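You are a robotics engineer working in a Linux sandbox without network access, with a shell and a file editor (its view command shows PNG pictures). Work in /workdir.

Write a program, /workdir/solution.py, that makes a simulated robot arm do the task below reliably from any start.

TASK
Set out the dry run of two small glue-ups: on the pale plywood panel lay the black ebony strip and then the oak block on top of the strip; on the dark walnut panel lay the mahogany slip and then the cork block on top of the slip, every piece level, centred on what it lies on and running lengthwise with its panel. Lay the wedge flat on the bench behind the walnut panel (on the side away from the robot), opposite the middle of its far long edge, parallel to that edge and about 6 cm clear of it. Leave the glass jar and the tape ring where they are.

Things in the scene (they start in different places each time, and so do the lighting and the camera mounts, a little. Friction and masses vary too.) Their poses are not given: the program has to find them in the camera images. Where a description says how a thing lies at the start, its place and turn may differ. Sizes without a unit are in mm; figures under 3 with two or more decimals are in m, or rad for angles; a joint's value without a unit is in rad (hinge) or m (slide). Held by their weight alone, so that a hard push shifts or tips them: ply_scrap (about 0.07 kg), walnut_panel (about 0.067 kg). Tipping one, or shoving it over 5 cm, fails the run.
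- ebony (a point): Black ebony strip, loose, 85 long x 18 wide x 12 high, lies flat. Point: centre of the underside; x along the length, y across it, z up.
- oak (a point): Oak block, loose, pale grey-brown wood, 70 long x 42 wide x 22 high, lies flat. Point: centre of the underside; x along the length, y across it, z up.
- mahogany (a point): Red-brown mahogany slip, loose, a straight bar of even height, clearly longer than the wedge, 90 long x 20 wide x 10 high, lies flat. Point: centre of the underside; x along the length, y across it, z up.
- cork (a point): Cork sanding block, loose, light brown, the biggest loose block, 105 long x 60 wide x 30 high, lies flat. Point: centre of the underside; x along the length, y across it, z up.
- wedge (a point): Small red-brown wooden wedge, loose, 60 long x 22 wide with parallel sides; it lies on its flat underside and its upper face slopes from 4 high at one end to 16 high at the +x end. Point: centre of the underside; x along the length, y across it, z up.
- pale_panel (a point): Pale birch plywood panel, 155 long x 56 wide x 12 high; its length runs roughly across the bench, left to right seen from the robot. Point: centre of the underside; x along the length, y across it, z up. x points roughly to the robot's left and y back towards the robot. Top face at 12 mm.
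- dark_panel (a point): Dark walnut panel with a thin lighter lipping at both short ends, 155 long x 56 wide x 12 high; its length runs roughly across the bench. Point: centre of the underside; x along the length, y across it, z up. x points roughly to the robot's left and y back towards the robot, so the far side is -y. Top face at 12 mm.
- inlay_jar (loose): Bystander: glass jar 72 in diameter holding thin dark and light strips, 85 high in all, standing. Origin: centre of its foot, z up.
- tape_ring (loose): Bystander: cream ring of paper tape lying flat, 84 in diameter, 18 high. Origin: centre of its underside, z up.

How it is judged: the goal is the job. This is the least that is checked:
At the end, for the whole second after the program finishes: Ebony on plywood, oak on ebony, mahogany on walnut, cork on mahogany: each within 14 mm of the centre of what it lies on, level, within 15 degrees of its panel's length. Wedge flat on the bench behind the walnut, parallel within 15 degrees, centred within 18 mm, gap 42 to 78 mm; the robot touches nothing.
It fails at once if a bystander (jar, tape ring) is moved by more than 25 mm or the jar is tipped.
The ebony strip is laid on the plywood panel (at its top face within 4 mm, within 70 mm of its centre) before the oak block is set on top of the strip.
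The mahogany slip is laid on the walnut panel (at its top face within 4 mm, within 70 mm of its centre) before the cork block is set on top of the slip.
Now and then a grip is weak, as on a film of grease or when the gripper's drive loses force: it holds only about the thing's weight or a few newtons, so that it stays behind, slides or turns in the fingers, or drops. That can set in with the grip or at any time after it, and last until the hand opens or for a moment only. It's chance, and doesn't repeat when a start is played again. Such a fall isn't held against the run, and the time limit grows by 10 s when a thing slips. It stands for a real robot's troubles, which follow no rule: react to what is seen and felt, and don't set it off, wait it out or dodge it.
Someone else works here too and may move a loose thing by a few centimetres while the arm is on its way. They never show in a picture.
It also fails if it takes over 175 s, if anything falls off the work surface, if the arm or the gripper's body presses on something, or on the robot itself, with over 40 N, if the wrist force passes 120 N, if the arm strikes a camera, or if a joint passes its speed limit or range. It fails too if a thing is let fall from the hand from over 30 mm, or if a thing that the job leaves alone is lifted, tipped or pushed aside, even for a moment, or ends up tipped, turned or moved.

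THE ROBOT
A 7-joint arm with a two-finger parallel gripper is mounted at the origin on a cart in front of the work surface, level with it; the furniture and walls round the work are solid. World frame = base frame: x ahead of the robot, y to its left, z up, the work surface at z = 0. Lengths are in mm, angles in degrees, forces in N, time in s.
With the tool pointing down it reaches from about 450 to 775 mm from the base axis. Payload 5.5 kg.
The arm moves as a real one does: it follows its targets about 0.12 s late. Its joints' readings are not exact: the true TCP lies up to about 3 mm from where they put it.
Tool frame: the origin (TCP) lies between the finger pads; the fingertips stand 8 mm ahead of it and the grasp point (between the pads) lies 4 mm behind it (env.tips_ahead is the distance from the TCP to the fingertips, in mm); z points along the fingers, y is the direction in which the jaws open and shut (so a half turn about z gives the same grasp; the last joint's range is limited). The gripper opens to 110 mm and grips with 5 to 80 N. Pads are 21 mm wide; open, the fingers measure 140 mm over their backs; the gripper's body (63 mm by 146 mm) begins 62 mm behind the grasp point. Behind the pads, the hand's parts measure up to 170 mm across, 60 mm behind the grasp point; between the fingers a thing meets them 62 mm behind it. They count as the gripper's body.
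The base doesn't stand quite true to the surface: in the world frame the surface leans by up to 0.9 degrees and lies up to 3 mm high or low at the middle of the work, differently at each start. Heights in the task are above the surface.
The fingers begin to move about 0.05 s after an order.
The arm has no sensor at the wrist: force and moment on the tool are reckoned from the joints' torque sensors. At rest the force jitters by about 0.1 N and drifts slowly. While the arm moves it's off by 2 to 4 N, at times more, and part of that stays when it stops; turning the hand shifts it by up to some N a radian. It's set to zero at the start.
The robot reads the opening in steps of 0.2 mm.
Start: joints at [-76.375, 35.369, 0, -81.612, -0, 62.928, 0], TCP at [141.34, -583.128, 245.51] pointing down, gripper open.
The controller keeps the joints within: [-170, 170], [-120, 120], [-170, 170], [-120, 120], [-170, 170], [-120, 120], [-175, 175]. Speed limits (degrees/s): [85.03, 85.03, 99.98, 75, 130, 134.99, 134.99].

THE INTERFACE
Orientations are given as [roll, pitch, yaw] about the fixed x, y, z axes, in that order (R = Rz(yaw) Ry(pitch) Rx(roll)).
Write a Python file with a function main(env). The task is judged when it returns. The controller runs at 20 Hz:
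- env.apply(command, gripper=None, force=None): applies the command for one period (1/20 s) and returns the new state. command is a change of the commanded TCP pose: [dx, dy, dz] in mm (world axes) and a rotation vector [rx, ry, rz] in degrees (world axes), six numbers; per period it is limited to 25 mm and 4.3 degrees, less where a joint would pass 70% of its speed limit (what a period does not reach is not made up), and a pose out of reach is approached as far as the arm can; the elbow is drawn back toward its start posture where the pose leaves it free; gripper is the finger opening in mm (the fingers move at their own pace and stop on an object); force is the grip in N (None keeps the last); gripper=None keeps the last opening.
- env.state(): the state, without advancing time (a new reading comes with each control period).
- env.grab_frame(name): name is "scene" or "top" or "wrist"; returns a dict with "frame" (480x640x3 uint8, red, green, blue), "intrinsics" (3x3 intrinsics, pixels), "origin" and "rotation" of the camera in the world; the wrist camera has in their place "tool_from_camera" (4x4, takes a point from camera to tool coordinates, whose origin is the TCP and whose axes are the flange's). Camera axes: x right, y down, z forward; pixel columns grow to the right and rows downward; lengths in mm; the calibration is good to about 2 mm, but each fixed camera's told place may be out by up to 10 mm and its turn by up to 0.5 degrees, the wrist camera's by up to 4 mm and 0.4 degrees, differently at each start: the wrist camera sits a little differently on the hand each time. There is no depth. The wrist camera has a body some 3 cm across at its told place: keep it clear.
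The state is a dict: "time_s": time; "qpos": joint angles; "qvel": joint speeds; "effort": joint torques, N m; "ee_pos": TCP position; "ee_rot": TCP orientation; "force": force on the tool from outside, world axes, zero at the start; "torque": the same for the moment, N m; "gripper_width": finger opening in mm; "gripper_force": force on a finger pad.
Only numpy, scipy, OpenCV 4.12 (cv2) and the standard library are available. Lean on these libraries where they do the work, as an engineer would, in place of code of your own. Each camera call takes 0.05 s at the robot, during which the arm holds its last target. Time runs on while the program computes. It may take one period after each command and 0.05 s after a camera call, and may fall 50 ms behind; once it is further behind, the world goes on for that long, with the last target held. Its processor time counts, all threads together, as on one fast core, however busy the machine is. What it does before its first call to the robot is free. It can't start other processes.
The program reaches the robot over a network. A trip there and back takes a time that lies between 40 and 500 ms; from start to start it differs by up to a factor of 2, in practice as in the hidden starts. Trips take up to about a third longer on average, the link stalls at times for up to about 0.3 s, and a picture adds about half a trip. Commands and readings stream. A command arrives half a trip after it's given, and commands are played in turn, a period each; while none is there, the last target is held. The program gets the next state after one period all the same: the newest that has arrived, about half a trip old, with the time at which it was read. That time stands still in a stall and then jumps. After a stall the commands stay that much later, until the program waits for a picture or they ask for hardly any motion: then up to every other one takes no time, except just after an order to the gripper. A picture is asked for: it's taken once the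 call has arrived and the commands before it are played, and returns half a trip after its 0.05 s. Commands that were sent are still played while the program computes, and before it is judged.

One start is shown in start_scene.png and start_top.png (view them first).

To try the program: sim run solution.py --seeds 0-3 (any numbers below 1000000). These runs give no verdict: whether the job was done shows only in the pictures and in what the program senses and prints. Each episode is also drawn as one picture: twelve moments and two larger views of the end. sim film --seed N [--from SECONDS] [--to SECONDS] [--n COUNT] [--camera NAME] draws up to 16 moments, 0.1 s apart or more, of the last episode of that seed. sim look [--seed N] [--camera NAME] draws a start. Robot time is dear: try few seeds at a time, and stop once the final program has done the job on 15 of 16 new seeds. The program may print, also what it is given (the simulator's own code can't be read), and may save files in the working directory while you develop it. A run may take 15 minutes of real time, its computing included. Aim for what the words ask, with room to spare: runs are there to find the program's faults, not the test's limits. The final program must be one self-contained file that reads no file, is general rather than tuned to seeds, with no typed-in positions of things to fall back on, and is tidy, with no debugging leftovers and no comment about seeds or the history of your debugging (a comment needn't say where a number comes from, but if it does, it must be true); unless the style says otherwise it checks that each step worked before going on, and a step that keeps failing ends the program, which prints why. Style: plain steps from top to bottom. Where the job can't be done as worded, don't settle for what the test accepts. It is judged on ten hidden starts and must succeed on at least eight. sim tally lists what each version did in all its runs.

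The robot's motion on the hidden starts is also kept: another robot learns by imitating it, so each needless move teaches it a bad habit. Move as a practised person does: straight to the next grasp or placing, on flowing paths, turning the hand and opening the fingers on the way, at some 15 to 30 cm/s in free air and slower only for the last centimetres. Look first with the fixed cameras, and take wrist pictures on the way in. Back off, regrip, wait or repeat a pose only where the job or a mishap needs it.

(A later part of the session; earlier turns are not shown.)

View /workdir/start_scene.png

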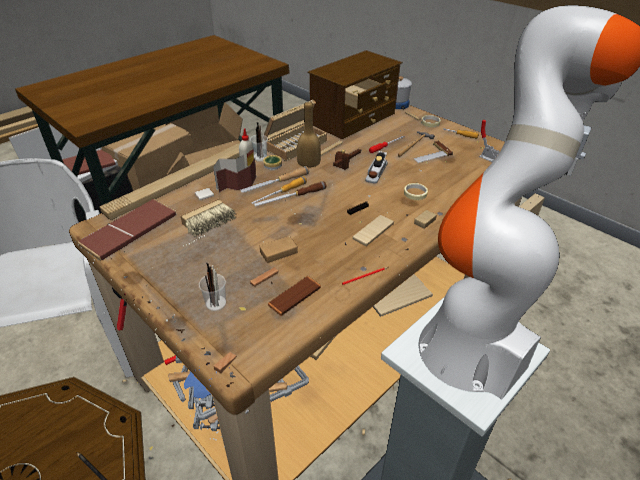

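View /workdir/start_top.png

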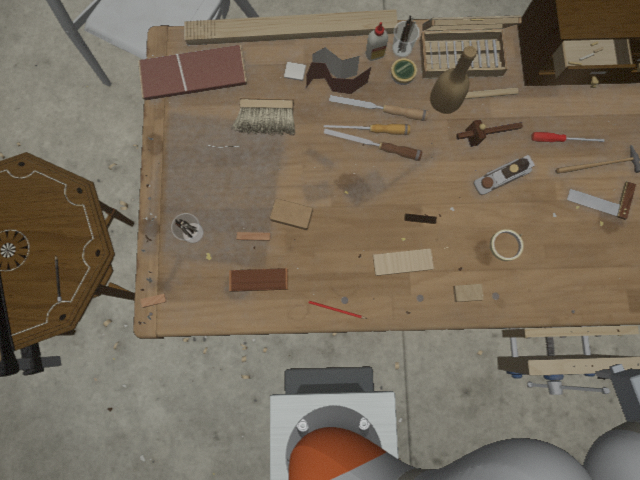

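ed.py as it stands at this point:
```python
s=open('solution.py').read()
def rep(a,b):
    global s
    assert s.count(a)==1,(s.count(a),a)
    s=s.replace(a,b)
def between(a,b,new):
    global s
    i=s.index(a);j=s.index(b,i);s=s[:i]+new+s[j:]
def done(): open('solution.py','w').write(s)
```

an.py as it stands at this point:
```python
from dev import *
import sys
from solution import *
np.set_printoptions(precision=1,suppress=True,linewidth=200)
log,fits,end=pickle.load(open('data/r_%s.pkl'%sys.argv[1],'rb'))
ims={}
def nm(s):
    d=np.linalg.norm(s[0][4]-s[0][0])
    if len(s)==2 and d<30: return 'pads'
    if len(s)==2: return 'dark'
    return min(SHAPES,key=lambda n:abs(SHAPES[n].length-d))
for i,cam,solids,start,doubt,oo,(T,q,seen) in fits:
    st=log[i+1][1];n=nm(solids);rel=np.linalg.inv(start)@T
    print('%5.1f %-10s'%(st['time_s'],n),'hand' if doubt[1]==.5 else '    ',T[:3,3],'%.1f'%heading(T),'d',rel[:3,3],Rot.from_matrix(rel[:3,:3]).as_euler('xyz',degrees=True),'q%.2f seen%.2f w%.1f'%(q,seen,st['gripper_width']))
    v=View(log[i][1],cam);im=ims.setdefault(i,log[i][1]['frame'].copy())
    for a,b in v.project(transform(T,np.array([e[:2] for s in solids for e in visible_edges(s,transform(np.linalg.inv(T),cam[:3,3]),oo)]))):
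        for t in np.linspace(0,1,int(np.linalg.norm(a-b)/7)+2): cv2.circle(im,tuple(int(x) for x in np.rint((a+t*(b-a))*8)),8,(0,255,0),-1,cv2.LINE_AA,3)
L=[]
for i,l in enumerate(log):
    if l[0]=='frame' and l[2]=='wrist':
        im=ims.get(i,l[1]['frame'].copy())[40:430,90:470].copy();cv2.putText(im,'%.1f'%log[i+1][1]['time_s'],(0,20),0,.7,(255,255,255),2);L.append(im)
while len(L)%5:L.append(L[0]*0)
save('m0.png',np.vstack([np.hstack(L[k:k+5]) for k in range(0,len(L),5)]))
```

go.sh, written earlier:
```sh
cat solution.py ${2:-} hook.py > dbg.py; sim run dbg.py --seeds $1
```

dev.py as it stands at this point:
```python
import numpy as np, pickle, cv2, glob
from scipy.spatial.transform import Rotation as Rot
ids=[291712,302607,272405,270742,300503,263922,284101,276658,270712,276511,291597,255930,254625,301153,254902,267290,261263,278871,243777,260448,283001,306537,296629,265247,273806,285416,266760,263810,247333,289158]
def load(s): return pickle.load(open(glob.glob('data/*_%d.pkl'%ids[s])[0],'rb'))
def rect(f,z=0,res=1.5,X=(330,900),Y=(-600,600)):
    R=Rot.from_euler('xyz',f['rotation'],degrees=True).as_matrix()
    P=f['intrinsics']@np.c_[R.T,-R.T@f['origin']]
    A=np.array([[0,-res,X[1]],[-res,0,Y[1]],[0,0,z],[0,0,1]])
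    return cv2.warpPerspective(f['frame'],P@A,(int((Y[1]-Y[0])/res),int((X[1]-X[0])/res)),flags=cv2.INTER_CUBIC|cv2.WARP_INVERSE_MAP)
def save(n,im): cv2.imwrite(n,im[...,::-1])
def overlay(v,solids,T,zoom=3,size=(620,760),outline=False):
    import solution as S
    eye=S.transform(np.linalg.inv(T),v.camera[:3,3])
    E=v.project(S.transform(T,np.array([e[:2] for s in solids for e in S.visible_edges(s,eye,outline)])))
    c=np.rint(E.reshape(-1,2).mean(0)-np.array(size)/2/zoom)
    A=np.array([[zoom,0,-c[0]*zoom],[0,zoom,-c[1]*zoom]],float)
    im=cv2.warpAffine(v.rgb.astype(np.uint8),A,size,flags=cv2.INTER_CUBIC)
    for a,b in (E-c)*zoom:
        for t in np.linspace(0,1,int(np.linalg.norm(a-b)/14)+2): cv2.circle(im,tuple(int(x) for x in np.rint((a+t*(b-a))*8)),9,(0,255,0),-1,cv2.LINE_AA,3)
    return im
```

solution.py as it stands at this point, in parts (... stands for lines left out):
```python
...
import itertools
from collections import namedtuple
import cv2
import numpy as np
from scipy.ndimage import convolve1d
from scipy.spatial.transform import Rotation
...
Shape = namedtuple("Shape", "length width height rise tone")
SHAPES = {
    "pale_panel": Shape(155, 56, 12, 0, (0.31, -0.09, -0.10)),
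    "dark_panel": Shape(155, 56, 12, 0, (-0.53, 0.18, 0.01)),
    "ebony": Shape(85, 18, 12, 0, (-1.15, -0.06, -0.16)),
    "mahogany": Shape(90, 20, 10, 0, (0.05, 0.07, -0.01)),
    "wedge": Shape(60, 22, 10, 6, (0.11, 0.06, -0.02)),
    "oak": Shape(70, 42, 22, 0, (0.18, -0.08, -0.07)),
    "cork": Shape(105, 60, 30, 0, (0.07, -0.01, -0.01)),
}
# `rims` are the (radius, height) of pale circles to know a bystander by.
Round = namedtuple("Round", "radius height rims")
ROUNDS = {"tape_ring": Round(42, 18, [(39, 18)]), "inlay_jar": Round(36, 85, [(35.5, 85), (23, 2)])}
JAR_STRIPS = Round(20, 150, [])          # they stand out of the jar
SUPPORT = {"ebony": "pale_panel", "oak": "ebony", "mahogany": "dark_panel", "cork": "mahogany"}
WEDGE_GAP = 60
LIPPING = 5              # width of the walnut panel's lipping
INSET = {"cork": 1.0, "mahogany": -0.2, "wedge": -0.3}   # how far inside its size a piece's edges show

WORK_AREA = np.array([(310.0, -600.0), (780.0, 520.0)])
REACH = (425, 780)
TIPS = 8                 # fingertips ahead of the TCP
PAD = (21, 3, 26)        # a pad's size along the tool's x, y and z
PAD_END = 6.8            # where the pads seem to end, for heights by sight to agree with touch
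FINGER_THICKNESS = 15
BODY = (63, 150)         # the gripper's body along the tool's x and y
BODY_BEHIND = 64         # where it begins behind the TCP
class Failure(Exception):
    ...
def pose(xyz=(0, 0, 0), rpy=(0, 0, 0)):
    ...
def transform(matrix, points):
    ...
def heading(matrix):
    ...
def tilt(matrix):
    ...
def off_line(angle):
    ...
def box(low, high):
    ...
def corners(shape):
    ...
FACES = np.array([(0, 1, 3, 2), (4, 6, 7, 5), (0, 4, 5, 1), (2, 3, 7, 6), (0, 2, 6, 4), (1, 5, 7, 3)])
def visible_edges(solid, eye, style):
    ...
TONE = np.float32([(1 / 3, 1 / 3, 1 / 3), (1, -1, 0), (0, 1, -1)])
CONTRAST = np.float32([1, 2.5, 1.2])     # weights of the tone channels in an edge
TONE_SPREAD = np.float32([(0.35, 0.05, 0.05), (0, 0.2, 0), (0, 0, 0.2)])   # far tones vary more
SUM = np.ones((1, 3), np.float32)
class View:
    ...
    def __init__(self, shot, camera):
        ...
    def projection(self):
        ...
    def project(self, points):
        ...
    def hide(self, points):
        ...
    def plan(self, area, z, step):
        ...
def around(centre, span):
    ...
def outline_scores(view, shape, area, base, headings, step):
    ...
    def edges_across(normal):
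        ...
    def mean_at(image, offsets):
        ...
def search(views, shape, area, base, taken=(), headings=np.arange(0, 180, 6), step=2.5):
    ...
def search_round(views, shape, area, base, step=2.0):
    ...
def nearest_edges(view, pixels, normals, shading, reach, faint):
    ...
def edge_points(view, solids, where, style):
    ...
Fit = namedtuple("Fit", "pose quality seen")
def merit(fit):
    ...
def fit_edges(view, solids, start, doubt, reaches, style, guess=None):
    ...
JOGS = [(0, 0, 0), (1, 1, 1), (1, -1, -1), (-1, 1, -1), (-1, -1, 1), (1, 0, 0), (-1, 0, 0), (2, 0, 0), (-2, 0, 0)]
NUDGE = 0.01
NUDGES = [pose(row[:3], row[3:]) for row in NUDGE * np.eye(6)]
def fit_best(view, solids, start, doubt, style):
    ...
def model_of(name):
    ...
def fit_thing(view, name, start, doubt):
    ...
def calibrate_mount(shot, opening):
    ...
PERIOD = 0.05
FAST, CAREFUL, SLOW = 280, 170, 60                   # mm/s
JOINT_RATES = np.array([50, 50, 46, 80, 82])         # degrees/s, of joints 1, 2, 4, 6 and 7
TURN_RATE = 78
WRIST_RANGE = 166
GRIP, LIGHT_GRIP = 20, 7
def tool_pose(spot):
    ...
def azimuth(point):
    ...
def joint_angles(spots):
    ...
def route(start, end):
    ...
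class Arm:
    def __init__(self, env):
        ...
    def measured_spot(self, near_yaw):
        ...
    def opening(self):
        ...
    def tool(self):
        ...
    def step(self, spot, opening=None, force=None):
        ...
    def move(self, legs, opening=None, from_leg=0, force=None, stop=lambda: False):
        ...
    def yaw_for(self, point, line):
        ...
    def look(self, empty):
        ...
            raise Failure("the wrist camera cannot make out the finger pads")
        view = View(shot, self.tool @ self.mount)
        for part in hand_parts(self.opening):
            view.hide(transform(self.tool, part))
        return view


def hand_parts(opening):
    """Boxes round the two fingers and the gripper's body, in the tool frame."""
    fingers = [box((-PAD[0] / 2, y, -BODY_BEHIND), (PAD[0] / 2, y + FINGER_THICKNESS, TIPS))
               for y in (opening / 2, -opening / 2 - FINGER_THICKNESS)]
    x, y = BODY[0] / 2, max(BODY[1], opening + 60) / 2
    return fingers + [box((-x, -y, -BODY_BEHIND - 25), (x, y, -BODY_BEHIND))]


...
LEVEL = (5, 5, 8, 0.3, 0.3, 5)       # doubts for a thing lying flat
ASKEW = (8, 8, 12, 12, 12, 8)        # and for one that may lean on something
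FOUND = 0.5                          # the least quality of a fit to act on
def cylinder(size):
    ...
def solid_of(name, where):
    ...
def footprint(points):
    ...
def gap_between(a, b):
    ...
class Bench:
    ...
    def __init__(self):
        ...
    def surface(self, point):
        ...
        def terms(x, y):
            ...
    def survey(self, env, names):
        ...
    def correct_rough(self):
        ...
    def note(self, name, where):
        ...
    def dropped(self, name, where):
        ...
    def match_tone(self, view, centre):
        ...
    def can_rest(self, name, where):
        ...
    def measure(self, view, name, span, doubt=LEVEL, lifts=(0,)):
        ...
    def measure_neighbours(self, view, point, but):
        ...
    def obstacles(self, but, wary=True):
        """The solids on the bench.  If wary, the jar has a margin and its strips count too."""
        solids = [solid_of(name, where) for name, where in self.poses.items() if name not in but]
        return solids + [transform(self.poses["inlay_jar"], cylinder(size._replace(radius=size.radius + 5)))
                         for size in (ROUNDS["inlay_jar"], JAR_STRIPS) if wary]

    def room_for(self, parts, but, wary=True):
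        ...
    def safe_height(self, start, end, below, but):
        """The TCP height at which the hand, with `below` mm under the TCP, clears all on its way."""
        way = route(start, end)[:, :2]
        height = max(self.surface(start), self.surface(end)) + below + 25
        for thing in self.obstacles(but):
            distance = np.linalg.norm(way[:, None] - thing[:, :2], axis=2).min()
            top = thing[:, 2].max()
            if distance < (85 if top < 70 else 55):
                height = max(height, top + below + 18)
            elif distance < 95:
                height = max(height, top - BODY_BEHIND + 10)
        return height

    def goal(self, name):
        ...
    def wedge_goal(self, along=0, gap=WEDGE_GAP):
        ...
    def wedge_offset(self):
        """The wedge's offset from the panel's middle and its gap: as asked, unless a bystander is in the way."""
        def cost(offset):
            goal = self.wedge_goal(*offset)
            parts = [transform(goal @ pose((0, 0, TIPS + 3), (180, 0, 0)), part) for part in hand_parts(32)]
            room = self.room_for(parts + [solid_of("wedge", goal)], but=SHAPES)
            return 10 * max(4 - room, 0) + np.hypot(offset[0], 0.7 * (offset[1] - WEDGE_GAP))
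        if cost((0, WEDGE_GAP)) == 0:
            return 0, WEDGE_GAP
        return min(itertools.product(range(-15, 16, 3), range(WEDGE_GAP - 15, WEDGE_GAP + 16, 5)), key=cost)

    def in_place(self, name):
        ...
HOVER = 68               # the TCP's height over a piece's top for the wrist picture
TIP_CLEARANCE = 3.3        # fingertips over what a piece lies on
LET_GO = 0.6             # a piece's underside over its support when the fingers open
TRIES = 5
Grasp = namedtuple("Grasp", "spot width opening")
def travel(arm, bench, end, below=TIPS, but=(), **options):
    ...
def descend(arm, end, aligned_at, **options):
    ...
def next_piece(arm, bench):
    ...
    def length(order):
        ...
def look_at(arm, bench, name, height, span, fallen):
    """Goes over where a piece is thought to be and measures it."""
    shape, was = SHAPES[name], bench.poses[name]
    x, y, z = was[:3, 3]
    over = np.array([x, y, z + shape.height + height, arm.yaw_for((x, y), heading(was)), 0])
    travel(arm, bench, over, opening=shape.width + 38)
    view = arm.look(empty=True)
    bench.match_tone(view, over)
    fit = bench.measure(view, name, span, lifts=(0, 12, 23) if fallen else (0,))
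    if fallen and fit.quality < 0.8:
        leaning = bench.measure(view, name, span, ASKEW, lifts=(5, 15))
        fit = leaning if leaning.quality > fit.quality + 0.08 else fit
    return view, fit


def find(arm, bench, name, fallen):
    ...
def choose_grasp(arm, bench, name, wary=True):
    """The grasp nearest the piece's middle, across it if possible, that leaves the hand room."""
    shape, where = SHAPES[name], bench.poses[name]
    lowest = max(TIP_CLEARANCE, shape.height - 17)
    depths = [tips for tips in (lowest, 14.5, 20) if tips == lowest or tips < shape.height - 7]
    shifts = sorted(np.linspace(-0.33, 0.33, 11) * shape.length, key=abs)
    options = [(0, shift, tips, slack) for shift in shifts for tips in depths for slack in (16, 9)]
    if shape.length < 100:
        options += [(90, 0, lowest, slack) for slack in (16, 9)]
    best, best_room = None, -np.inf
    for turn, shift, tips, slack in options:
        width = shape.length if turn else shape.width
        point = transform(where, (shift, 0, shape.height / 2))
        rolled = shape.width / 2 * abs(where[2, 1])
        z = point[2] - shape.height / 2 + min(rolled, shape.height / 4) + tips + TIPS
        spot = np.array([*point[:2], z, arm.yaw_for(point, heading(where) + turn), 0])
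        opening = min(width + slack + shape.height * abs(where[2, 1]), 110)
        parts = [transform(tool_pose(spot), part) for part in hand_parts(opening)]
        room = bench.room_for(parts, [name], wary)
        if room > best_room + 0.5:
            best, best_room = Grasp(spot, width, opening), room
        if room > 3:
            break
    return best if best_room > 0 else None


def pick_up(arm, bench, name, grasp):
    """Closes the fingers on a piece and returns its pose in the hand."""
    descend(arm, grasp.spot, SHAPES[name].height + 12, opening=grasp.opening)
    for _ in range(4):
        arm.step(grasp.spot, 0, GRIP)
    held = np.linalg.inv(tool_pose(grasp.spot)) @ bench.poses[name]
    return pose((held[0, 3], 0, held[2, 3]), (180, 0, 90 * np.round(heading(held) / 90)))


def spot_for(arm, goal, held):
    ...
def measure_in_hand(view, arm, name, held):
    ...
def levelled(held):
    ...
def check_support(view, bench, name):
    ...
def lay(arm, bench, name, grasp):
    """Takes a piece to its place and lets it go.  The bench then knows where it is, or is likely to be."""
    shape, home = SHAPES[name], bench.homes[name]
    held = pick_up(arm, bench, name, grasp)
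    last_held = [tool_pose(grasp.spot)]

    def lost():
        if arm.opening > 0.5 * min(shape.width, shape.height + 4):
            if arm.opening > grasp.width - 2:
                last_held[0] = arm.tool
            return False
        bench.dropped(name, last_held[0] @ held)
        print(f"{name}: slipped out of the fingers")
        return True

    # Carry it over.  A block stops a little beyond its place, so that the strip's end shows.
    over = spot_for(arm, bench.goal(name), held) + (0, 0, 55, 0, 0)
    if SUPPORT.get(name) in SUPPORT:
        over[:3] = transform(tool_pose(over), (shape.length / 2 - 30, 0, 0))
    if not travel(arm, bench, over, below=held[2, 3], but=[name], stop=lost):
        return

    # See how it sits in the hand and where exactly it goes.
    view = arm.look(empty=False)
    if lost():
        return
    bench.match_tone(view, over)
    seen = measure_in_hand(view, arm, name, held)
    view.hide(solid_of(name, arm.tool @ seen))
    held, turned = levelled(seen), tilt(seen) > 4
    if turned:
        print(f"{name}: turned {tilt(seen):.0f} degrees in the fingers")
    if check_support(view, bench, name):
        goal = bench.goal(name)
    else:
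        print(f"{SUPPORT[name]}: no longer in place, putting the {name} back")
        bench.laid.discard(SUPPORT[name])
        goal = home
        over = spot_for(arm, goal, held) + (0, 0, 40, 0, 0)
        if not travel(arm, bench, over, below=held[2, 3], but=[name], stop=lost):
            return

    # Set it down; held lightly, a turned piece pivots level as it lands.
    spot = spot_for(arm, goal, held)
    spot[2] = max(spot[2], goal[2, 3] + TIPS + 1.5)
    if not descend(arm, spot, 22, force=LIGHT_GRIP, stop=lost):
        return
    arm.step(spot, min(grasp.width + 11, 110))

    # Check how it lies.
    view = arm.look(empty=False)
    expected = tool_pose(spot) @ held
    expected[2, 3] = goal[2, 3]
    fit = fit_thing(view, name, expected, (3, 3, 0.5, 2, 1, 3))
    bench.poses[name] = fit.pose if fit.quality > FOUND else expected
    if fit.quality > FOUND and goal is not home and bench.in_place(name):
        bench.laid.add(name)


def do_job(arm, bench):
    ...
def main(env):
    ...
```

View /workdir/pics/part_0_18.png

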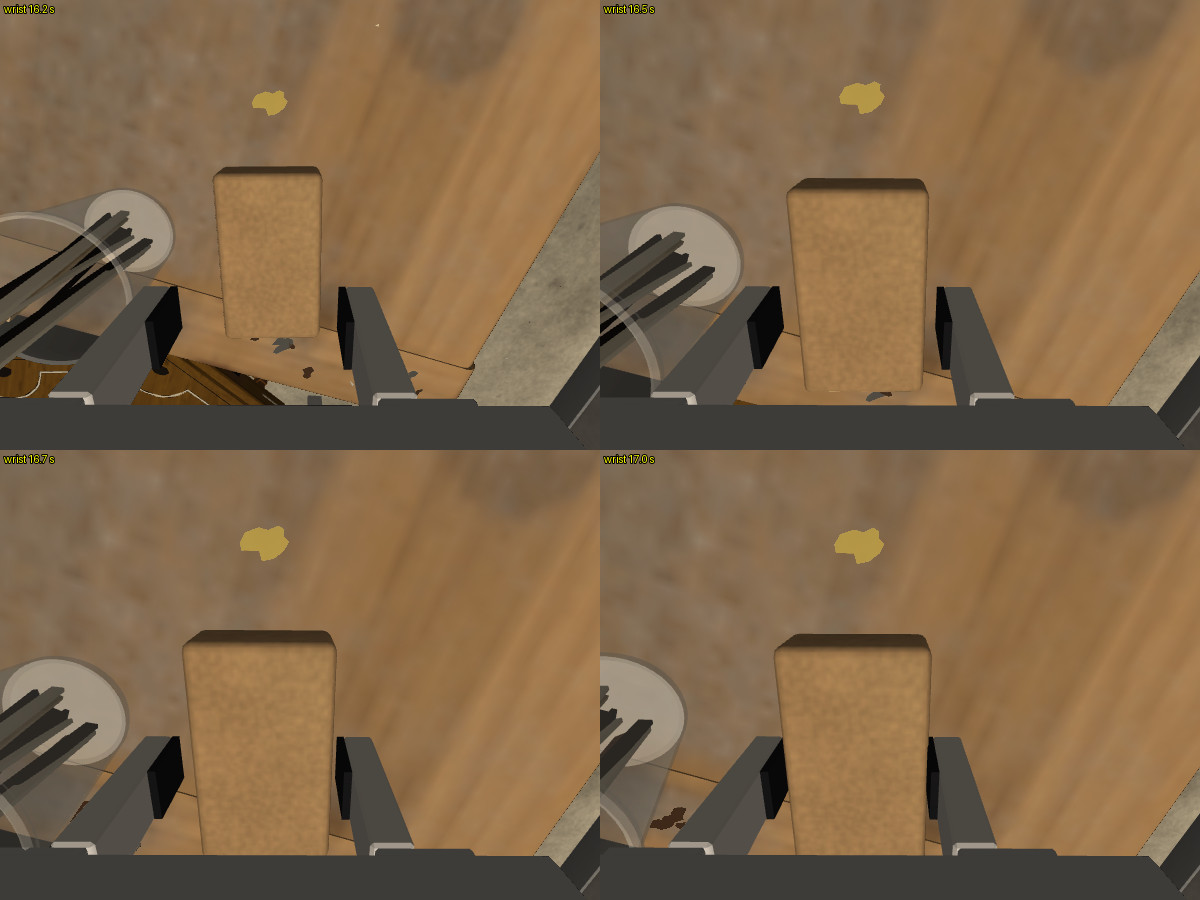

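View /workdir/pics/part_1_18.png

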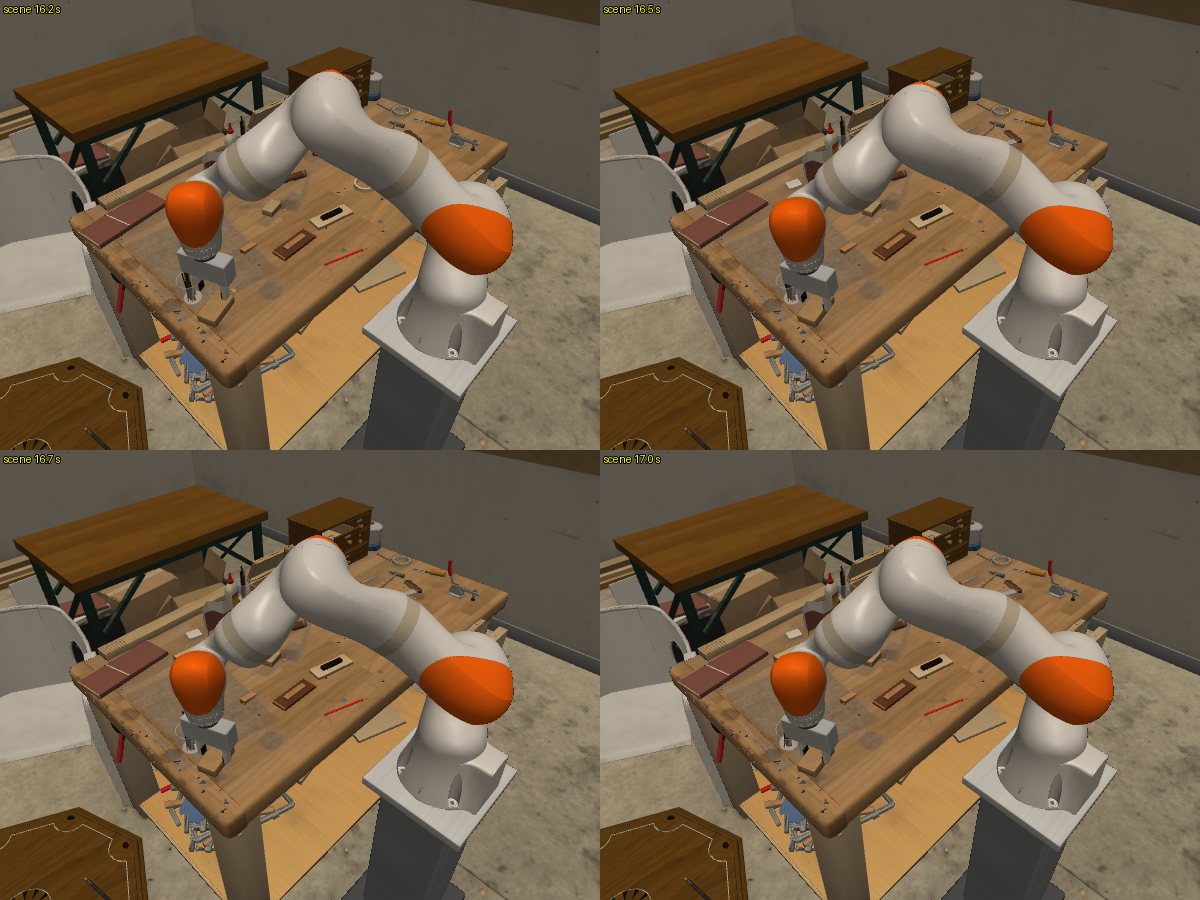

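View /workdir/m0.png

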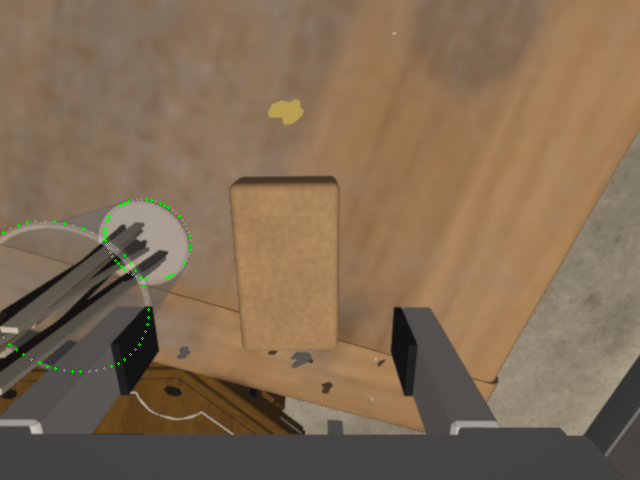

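```bash
cd /workdir; python3 - <<'E'
from ed import *
between('ROUNDS = {','SUPPORT =','''ROUNDS = {"tape_ring": Round(42, 18, [(39, 18)]),
          "inlay_jar": Round(37, 100, [(35.5, 85), (23, 2)])}     # with headroom for the fingers' carriages
JAR_MARGINS = [Round(44, 102, []), Round(25, 150, [])]            # round the glass and the strips standing in it
''')
rep('''cylinder(size._replace(radius=size.radius + 5)))
                         for size in (ROUNDS["inlay_jar"], JAR_STRIPS) if wary]''','''cylinder(size)) for size in JAR_MARGINS if wary]

    def near_jar(self, point):
        return np.linalg.norm(point[:2] - self.poses["inlay_jar"][:2, 3]) < 125''')
rep("(85 if top < 70 else 55)","(80 if top < 120 else 50)")
rep("    travel(arm, bench, over, opening=shape.width + 38)","""    if bench.near_jar(over):
        over[2] = max(over[2], z + ROUNDS["inlay_jar"].height + TIPS)
    travel(arm, bench, over, opening=shape.width + 38)""")
rep('''    if shape.length < 100:
        options += [(90, 0, lowest, slack) for slack in (16, 9)]
''','''    options += [(90, 0, tips, slack) for tips in depths for slack in (16, 9)]
''')
rep("for part in hand_parts(opening)]\n        room","for part in hand_parts(opening) + [CAMERA_BODY]]\n        room")
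rep("def hand_parts(","CAMERA_BODY = box((-100, -37, -149), (-64, -1, -113))\n\n\ndef hand_parts(")
rep("def pick_up(arm, bench, name, grasp):","def pick_up(arm, bench, name, grasp):")
rep("    descend(arm, grasp.spot, SHAPES[name].height + 12, opening=grasp.opening)","""    aligned_at = np.inf if bench.near_jar(grasp.spot) else SHAPES[name].height + 12
    descend(arm, grasp.spot, aligned_at, opening=grasp.opening)""")
rep("np.hypot(offset[0], 0.7 * (offset[1] - WEDGE_GAP))","np.hypot(offset[0], offset[1] - WEDGE_GAP)")
rep("range(WEDGE_GAP - 15, WEDGE_GAP + 16, 5)","range(WEDGE_GAP - 15, WEDGE_GAP + 16, 3)")
between("    if check_support(view, bench, name):","        over = spot_for(arm, goal, held) + (0, 0, 40",'''    if abs(arm.opening - grasp.width) > 3:
        print(f"{name}: not held by its sides, putting it back")
        goal = home
    elif check_support(view, bench, name):
        goal = bench.goal(name)
    else:
        print(f"{SUPPORT[name]}: no longer in place, putting the {name} back")
        bench.laid.discard(SUPPORT[name])
        goal = home
    if goal is home:
''')
done()
E
OMP_NUM_THREADS=1 python3 t2.py | grep -e sh -e NONE -e '^15' | cut -c1-3,100-; bash go.sh 18; sim tally | tail -2
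```

```text
seed 18: ran (36.73 s, 1.52 s of it while the program computed)
  peaks (forces smoothed over 0.04 s; joint_speed as a share of its limit): {'wrist_N': 6.51, 'joint_speed': 0.61}; upsets: ['ebony_offcut was moved 35 mm at 2.8 s']
  printed:
    7.8 ebony: laid
    13.1 mahogany: laid
    22.3 cork: laid
    28.6 wedge: laid
    34.1 oak: laid
    34.1 done
    LOG 243777 8.0
seed 18 drawn, picture: /workdir/pics/film_42_18.png
1 run
version 7, dbg.py: 1 runs, on seeds 18; peak wrist force 6 N, highest fall 0 mm, largest shift of a thing to be left alone 0 mm
The program as it stands hasn't run.
Traceback (most recent call last):
  File "/workdir/t2.py", line 22, in <module>
    b=Bench();b.survey(Env(d),["tape_ring", "pale_panel", "dark_panel", "inlay_jar", *list(SHAPES)[2:]]);t=time.process_time()-t
              ~~~~~~~~^^^^^^^^^^^^^^^^^^^^^^^^^^^^^^^^^^^^^^^^^^^^^^^^^^^^^^^^^^^^^^^^^^^^^^^^^^^^^^^^^^
  File "/workdir/solution.py", line 540, in survey
    shots = [env.grab_frame(camera) for camera in ("top", "scene")]
             ~~~~~~~~~~~~~~^^^^^^^^
  File "/workdir/t2.py", line 6, in grab_frame
    def grab_frame(s,n): return s.d[n]
                                ~~~^^^
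TypeError: tuple indices must be integers or slices, not str
```

```bash
cd /workdir; sed -i "s#data/\*_%d.pkl#data/[cd]*_%d.pkl#" dev.py; OMP_NUM_THREADS=1 python3 t2.py | grep -e sh -e NONE -e '^15' | cut -c1-3,100-; python3 an.py 243777 | grep -e cork -e maho
cat > inj.py <<'E'

# ---- dev fault injection: provokes drops and turned grips to exercise the recovery code
_PLAN={0:dict(ebony=('drop',22),oak=('land',2),mahogany=('turn',20),cork=('drop',-3),wedge=('drop',25)),
       1:dict(ebony=('drop',-6),oak=('turn',-22),mahogany=('drop',-9),cork=('turn',15),wedge=('turn',-15)),
       2:dict(ebony=('turn',-25),oak=('drop',-7),mahogany=('land',2),cork=('drop',-8),wedge=('drop',-4))}
_plan={}
_pick,_travel,_descend,_survey=pick_up,travel,descend,Bench.survey
_cur={}
def _sv(self,env,names):
    _survey(self,env,names)
    if not _cur: _plan.update(_PLAN[int(self.top.camera[0,3]*1000)%3]);_cur['x']=1;print(_plan)
Bench.survey=_sv
def pick_up(arm,bench,name,grasp):
    _cur['f']=f=_plan.pop(name,(None,0))
    if f[0]!='turn': return _pick(arm,bench,name,grasp)
    _descend(arm,grasp.spot+(0,0,3,0,f[1]),30,opening=grasp.opening)
    for _ in range(6): arm.step(arm.spot,0,GRIP)
    arm.move([(arm.spot+(0,0,45,0,0),100),(grasp.spot+(0,0,50,0,0),100)])
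    held=np.linalg.inv(tool_pose(grasp.spot))@bench.poses[name]
    return pose((held[0,3],0,held[2,3]),(180,0,90*np.round(heading(held)/90)))
def _with_drop(arm,when,fn):
    st=arm.step;n=[0,None]
    def step(spot,o=None,f=None):
        n[0]+=1
        if n[1] is None and when(n[0],spot): n[1]=n[0];o=arm.opening+5
        elif n[1] is not None and n[0]==n[1]+3: o=0
        st(spot,o,f)
    arm.step=step
    try: return fn()
    finally:
        del arm.step
        if n[1] is not None and n[0]<n[1]+3: arm.step(arm.spot,0)
def travel(arm,bench,end,**k):
    f=_cur.get('f',(None,0))
    if f[0]=='drop' and 'stop' in k:
        _cur['f']=(None,0)
        return _with_drop(arm,lambda n,s:(n==f[1] if f[1]>0 else np.linalg.norm(s[:2]-end[:2])<-f[1]*10),lambda:_travel(arm,bench,end,**k))
    return _travel(arm,bench,end,**k)
def descend(arm,end,a,**k):
    f=_cur.get('f',(None,0))
    if f[0]=='land' and 'stop' in k:
        _cur['f']=(None,0)
        return _with_drop(arm,lambda n,s:n==f[1],lambda:_descend(arm,end,a,**k))
    return _descend(arm,end,a,**k)
E
python3 -c "
from dev import ids
print([(i,k%3) for i,k in enumerate(ids)])"; bash go.sh 6-8 inj.py
```

```text
3 03 0.78/0.45 ebony NONE (0, 60)
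15 33 0.74/0.50 (15, 57)
18 33 0.74/0.46 cork NONE (0, 60)
  9.1 mahogany        [634.6 -76.    4.8] 64.3 d [-0.9 -0.4  1.8] [-0.1 -0.1 -0.7] q0.77 seen1.00 w58.1
 11.8 mahogany   hand [519.7  54.   83.1] 95.9 d [-0.5 -0.   0. ] [0. 0. 0.] q0.80 seen0.52 w19.8
 11.8 mahogany   hand [519.8  54.8  80.7] 96.0 d [0.4 0.2 2.4] [-0.   1.2 -0. ] q0.89 seen0.51 w19.8
 13.1 mahogany        [520.8  54.9  15.4] 91.1 d [ 0.3 -0.5 -0.2] [-1.9 -0.7 -0.4] q0.80 seen0.70 w31.0
 15.7 cork            [486.2 407.6   1.9] 108.9 d [ 1.7 -1.4 -3.8] [ 0.  -0.2  3.9] q0.80 seen1.00 w98.0
 21.0 cork       hand [497.   53.8 102.1] -179.2 d [ 1.2 -0.6 -0. ] [ 0.  -0.   0.2] q0.61 seen0.57 w104.8
 21.0 cork       hand [498.6  54.5 104.5] -179.2 d [-0.4  0.  -2.4] [0.  3.  0.2] q0.78 seen0.57 w104.8
 21.0 mahogany        [521.1  54.4  15.4] 91.1 d [-0.4 -0.3 -0. ] [0. 0. 0.] q0.87 seen1.00 w104.8
 22.3 cork            [520.8  54.3  25.7] 90.5 d [-0.1  0.3  0.2] [-0.1 -0.5 -0.3] q0.84 seen0.58 w109.9
[(0, 1), (1, 0), (2, 2), (3, 1), (4, 2), (5, 0), (6, 1), (7, 1), (8, 1), (9, 1), (10, 0), (11, 0), (12, 0), (13, 1), (14, 1), (15, 2), (16, 2), (17, 0), (18, 0), (19, 0), (20, 2), (21, 0), (22, 1), (23, 2), (24, 2), (25, 2), (26, 0), (27, 2), (28, 1), (29, 0)]
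seed 6: ran (44.85 s, 1.78 s of it while the program computed)
  peaks (forces smoothed over 0.04 s; joint_speed as a share of its limit): {'wrist_N': 12.67, 'joint_speed': 0.69}
  printed:
    1.2 {'ebony': ('drop', -6), 'oak': ('turn', -22), 'mahogany': ('drop', -9), 'cork': ('turn', 15), 'wedge': ('turn', -15)}
    6.7 mahogany: slipped out of the fingers
    6.7 mahogany: not in place yet
    11.2 mahogany: laid
    16.7 cork: turned 17 degrees in the fingers
    17.9 cork: laid
    23.5 wedge: turned 10 degrees in the fingers
    24.6 wedge: laid
    29.6 ebony: slipped out of the fingers
    29.6 ebony: not in place yet
    35.1 ebony: laid
    41.2 oak: turned 19 degrees in the fingers
    42.3 oak: laid
    42.3 done
    LOG 284101 8.0
seed 7: ran (49.56 s, 1.94 s of it while the program computed)
  peaks (forces smoothed over 0.04 s; joint_speed as a share of its limit): {'wrist_N': 5.02, 'joint_speed': 0.7}
  printed:
    1.3 {'ebony': ('drop', -6), 'oak': ('turn', -22), 'mahogany': ('drop', -9), 'cork': ('turn', 15), 'wedge': ('turn', -15)}
    7.5 mahogany: slipped out of the fingers
    7.5 mahogany: not in place yet
    12.3 mahogany: laid
    16.4 cork: slipped out of the fingers
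    16.6 cork: not in place yet
    21.9 cork: laid
    26.5 ebony: slipped out of the fingers
    26.5 ebony: not in place yet
    32.1 ebony: laid
    37.8 oak: turned 15 degrees in the fingers
    39.0 oak: laid
    45.7 wedge: turned 10 degrees in the fingers
    46.9 wedge: laid
    46.9 done
    LOG 276658 8.0
seed 8: ran (46.16 s, 1.92 s of it while the program computed)
  peaks (forces smoothed over 0.04 s; joint_speed as a share of its limit): {'wrist_N': 4.76, 'joint_speed': 0.67}; upsets: ['ebony_offcut was moved 16 mm at 13.4 s']
  printed:
    1.5 {'ebony': ('drop', -6), 'oak': ('turn', -22), 'mahogany': ('drop', -9), 'cork': ('turn', 15), 'wedge': ('turn', -15)}
    7.2 mahogany: slipped out of the fingers
    7.2 mahogany: not in place yet
    10.8 mahogany: turned 12 degrees in the fingers
    12.1 mahogany: laid
    17.5 cork: turned 10 degrees in the fingers
    18.9 cork: laid
    24.2 wedge: turned 11 degrees in the fingers
    25.5 wedge: laid
    29.5 ebony: slipped out of the fingers
    29.7 ebony: not in place yet
    35.1 ebony: laid
    42.0 oak: turned 21 degrees in the fingers
    43.2 oak: laid
    43.2 done
    LOG 270712 8.0
seed 6 drawn, picture: /workdir/pics/film_45_6.png
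seed 7 drawn, picture: /workdir/pics/film_45_7.png
seed 8 drawn, picture: /workdir/pics/film_45_8.png
3 run
```

```bash
cd /workdir; python3 - <<'E'
from ed import *
rep("        if room > 3:\n","        if room > (3 if wary else 12):\n")
done()
E
python3 an.py 270712; cp m0.png m1.png; for s in 12 16 20; do bash go.sh $s inj.py; done
```

View /workdir/m1.png

```text
  4.3 mahogany        [ 511.5 -280.3    0.9] 110.1 d [-0.8 -1.3  0.9] [ 0.  -0.1  0.1] q0.83 seen1.00 w58.1
  8.3 mahogany        [ 530.  -159.7    3.7] 93.6 d [-3.2  1.2  3. ] [-0.1 -0.  -1.4] q0.55 seen1.00 w58.1
  8.3 mahogany        [ 529.5 -169.3   19.4] 94.0 d [-0.9 -0.5  6.7] [-0.1 -0.  -1. ] q0.58 seen1.00 w58.1
  8.3 mahogany        [ 529.5 -169.4   19.5] 94.0 d [ 1.  -0.7 -4.2] [-0.1 -0.  -1. ] q0.59 seen1.00 w58.1
  8.3 mahogany        [ 530.5 -166.5   11.1] 95.0 d [-5.9  1.   5.4] [-4.3 -8.9  0. ] q0.85 seen1.00 w58.1
  8.3 mahogany        [ 530.4 -166.8    9.1] 94.8 d [ 1.5 -1.6 -6.6] [ -3.7 -17.   -0.2] q0.86 seen1.00 w58.1
  8.3 dark            [539.3 -84.7   0.9] 86.5 d [0.6 0.3 0.3] [-0.  -0.1  1.5] q0.72 seen0.57 w58.1
 10.8 mahogany   hand [537.5 -81.8  81.6] 83.8 d [-2.7 -0.2  0. ] [-0.   0.   0.2] q0.43 seen0.57 w19.8
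 10.8 mahogany   hand [537.9 -81.3  81.9] 83.9 d [-2.1  0.2 -0.3] [-0.  12.4  0.1] q0.80 seen0.52 w19.8
 10.8 dark            [538.8 -84.    1.2] 86.2 d [-4.9  2.4  0.6] [-0.  -0.   1.2] q0.97 seen0.57 w19.8
 12.1 mahogany        [538.8 -83.5  12.9] 85.8 d [ 0.5 -0.  -0.3] [ 0.5 -0.4 -0.3] q0.93 seen0.72 w31.0
 13.8 cork            [652.1  19.4   0.1] 68.7 d [-0.1  1.5 -1. ] [-0.  -0.2 -1.3] q0.71 seen1.00 w98.0
 17.3 cork       hand [541.  -58.8  99.5] 85.9 d [ 2.3  0.3 -0. ] [ 0.  -0.  -0.1] q0.48 seen0.59 w59.8
 17.3 cork       hand [540.7 -59.9  97.6] 85.8 d [1.2 0.1 1.9] [ 0.   6.9 -0. ] q0.68 seen0.58 w59.8
 17.3 cork       hand [540.4 -60.   93.7] 85.7 d [-0.  -0.  -0.1] [-0. -0. -0.] q0.81 seen0.57 w59.8
 17.3 mahogany        [538.5 -83.6  12.9] 85.7 d [-0.2  0.3 -0. ] [-0. -0. -0.] q0.74 seen0.43 w59.8
 18.9 cork            [538.8 -81.5  22.9] 85.6 d [ 2.2 -0.1  0. ] [-0.1 -2.1 -0.1] q0.78 seen0.70 w70.9
 20.7 wedge           [ 661.4 -215.3    0.6] 103.4 d [-1.1  0.3  0.1] [-0.  -0.   3.4] q0.81 seen1.00 w60.0
 20.7 wedge           [ 662.1 -216.9   -4.7] -77.8 d [ 2.7  0.1 -5.2] [0.1 0.  2.2] q0.56 seen1.00 w60.0
 24.2 wedge      hand [637.8 -90.1  67.4] 86.3 d [ 0.5  0.2 -0. ] [-0.  -0.  -0.1] q0.60 seen0.44 w21.3
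 24.2 wedge      hand [637.6 -90.9  65.4] 86.3 d [-0.2  0.   2. ] [  0.  -11.   -0.1] q0.85 seen0.46 w21.3
 25.5 wedge           [637.7 -92.1   0.2] 86.5 d [-1.5 -0.2 -0.3] [ 0.4 -0.5  0.2] q0.90 seen0.70 w32.9
 27.8 ebony           [645.7 203.1   0.2] 66.2 d [1.9 0.8 0. ] [-0.  -0.   1.2] q0.98 seen1.00 w55.9
 30.9 ebony           [645.4 202.8   0.4] 66.0 d [1.8 0.6 0.2] [-0. -0.  1.] q0.98 seen1.00 w55.9
 30.9 ebony           [645.4 202.7   0.5] 66.0 d [  7.   -1.3 -11.6] [-0.  0.  1.] q0.98 seen1.00 w55.9
 30.9 ebony           [645.4 202.7   0.7] 66.0 d [ 11.2  -2.4 -22.5] [-0.  0. -4.] q0.98 seen1.00 w55.9
 33.7 ebony      hand [513.6 122.7  79.5] 95.9 d [-0.6 -0.1  0. ] [-0.   0.   0.1] q0.98 seen0.40 w17.9
 33.7 ebony      hand [513.7 123.   78.7] 96.0 d [-0.4  0.1  0.8] [-0.   0.8 -0. ] q0.99 seen0.40 w17.9
 33.7 pale_panel      [510.3 121.4   1.5] 96.8 d [0.2 1.2 0.9] [-0.  -0.1  1.8] q0.88 seen0.66 w17.9
 35.1 ebony           [510.6 121.3  13.5] 97.0 d [-0.2 -0.3 -0.1] [-1.2 -0.   0.2] q0.99 seen0.62 w29.0
 37.3 oak             [560.7 312.5   0.2] 57.9 d [ 0.6  0.2 -0.6] [ 0.  -0.2 -2.1] q0.89 seen1.00 w80.1
 41.8 oak        hand [509.7 126.6  93.8] 96.7 d [ 0.4 -0.2 -0. ] [0.  0.  0.3] q0.49 seen0.56 w41.9
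 41.8 oak        hand [509.8 125.6  96.6] 96.7 d [-0.6 -0.2 -2.8] [0.  0.9 0.2] q0.52 seen0.55 w41.9
 41.8 oak        hand [510.  124.6  93.5] 96.7 d [-0.  0. -0.] [0. 0. 0.] q0.90 seen0.56 w41.9
 41.8 ebony           [510.7 121.1  13.5] 97.0 d [-0.1 -0.1 -0. ] [-0. -0.  0.] q0.99 seen0.41 w41.9
 43.2 oak             [510.7 121.8  25.7] 97.0 d [ 0.7 -0.1  0.2] [-0.2 -0.5  0.4] q0.91 seen0.64 w53.0
seed 12: ran (69.7 s, 4.3 s of it while the program computed)
  peaks (forces smoothed over 0.04 s; joint_speed as a share of its limit): {'wrist_N': 10.12, 'joint_speed': 0.62}
  printed:
    1.2 {'ebony': ('drop', 22), 'oak': ('land', 2), 'mahogany': ('turn', 20), 'cork': ('drop', -3), 'wedge': ('drop', 25)}
    9.8 mahogany: turned 14 degrees in the fingers
    11.1 mahogany: laid
    15.3 ebony: slipped out of the fingers
    15.3 ebony: not in place yet
    20.1 ebony: laid
    25.3 cork: slipped out of the fingers
    25.3 cork: not in place yet
    29.5 cork: slipped out of the fingers
    29.5 cork: not in place yet
    34.0 mahogany: no longer in place, putting the cork back
    36.9 cork: not in place yet
    44.9 mahogany: laid
    50.6 oak: slipped out of the fingers
    50.6 oak: not in place yet
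    53.0 oak: slipped out of the fingers
    53.2 oak: not in place yet
    54.3 oak: not where it was, looking from higher up
    58.0 oak: slipped out of the fingers
    58.2 oak: not in place yet
    59.4 oak: not where it was, looking from higher up
    62.9 oak: not where it was, looking from higher up
    66.8 oak: slipped out of the fingers
    66.9 oak: not in place yet
    66.9 stopped: the oak is still not in place after 5 tries
    LOG 254625 8.0
seed 12 drawn, picture: /workdir/pics/film_46_12.png
1 run
seed 16: stopped at 15.83 s: the force at the wrist passed 120 N (15.83 s, 0.92 s of it while the program computed)
  peaks (forces smoothed over 0.04 s; joint_speed as a share of its limit): {'wrist_N': 133.15, 'joint_speed': 0.61}; upsets: ['ebony_offcut was moved 20 mm at 3.1 s']
  printed:
    1.1 {'ebony': ('turn', -25), 'oak': ('drop', -7), 'mahogany': ('land', 2), 'cork': ('drop', -8), 'wedge': ('drop', -4)}
    8.3 ebony: turned 8 degrees in the fingers
    9.5 ebony: laid
    15.6 mahogany: slipped out of the fingers
    15.7 mahogany: not in place yet
seed 16 drawn, picture: /workdir/pics/film_47_16.png
1 run
seed 20: stopped at 4.45 s: the force at the wrist passed 120 N (4.45 s, 0.82 s of it while the program computed)
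  peaks (forces smoothed over 0.04 s; joint_speed as a share of its limit): {'wrist_N': 126.03, 'joint_speed': 0.3}
  printed:
    1.3 {'ebony': ('turn', -25), 'oak': ('drop', -7), 'mahogany': ('land', 2), 'cork': ('drop', -8), 'wedge': ('drop', -4)}
seed 20 drawn, picture: /workdir/pics/film_48_20.png
1 run
```

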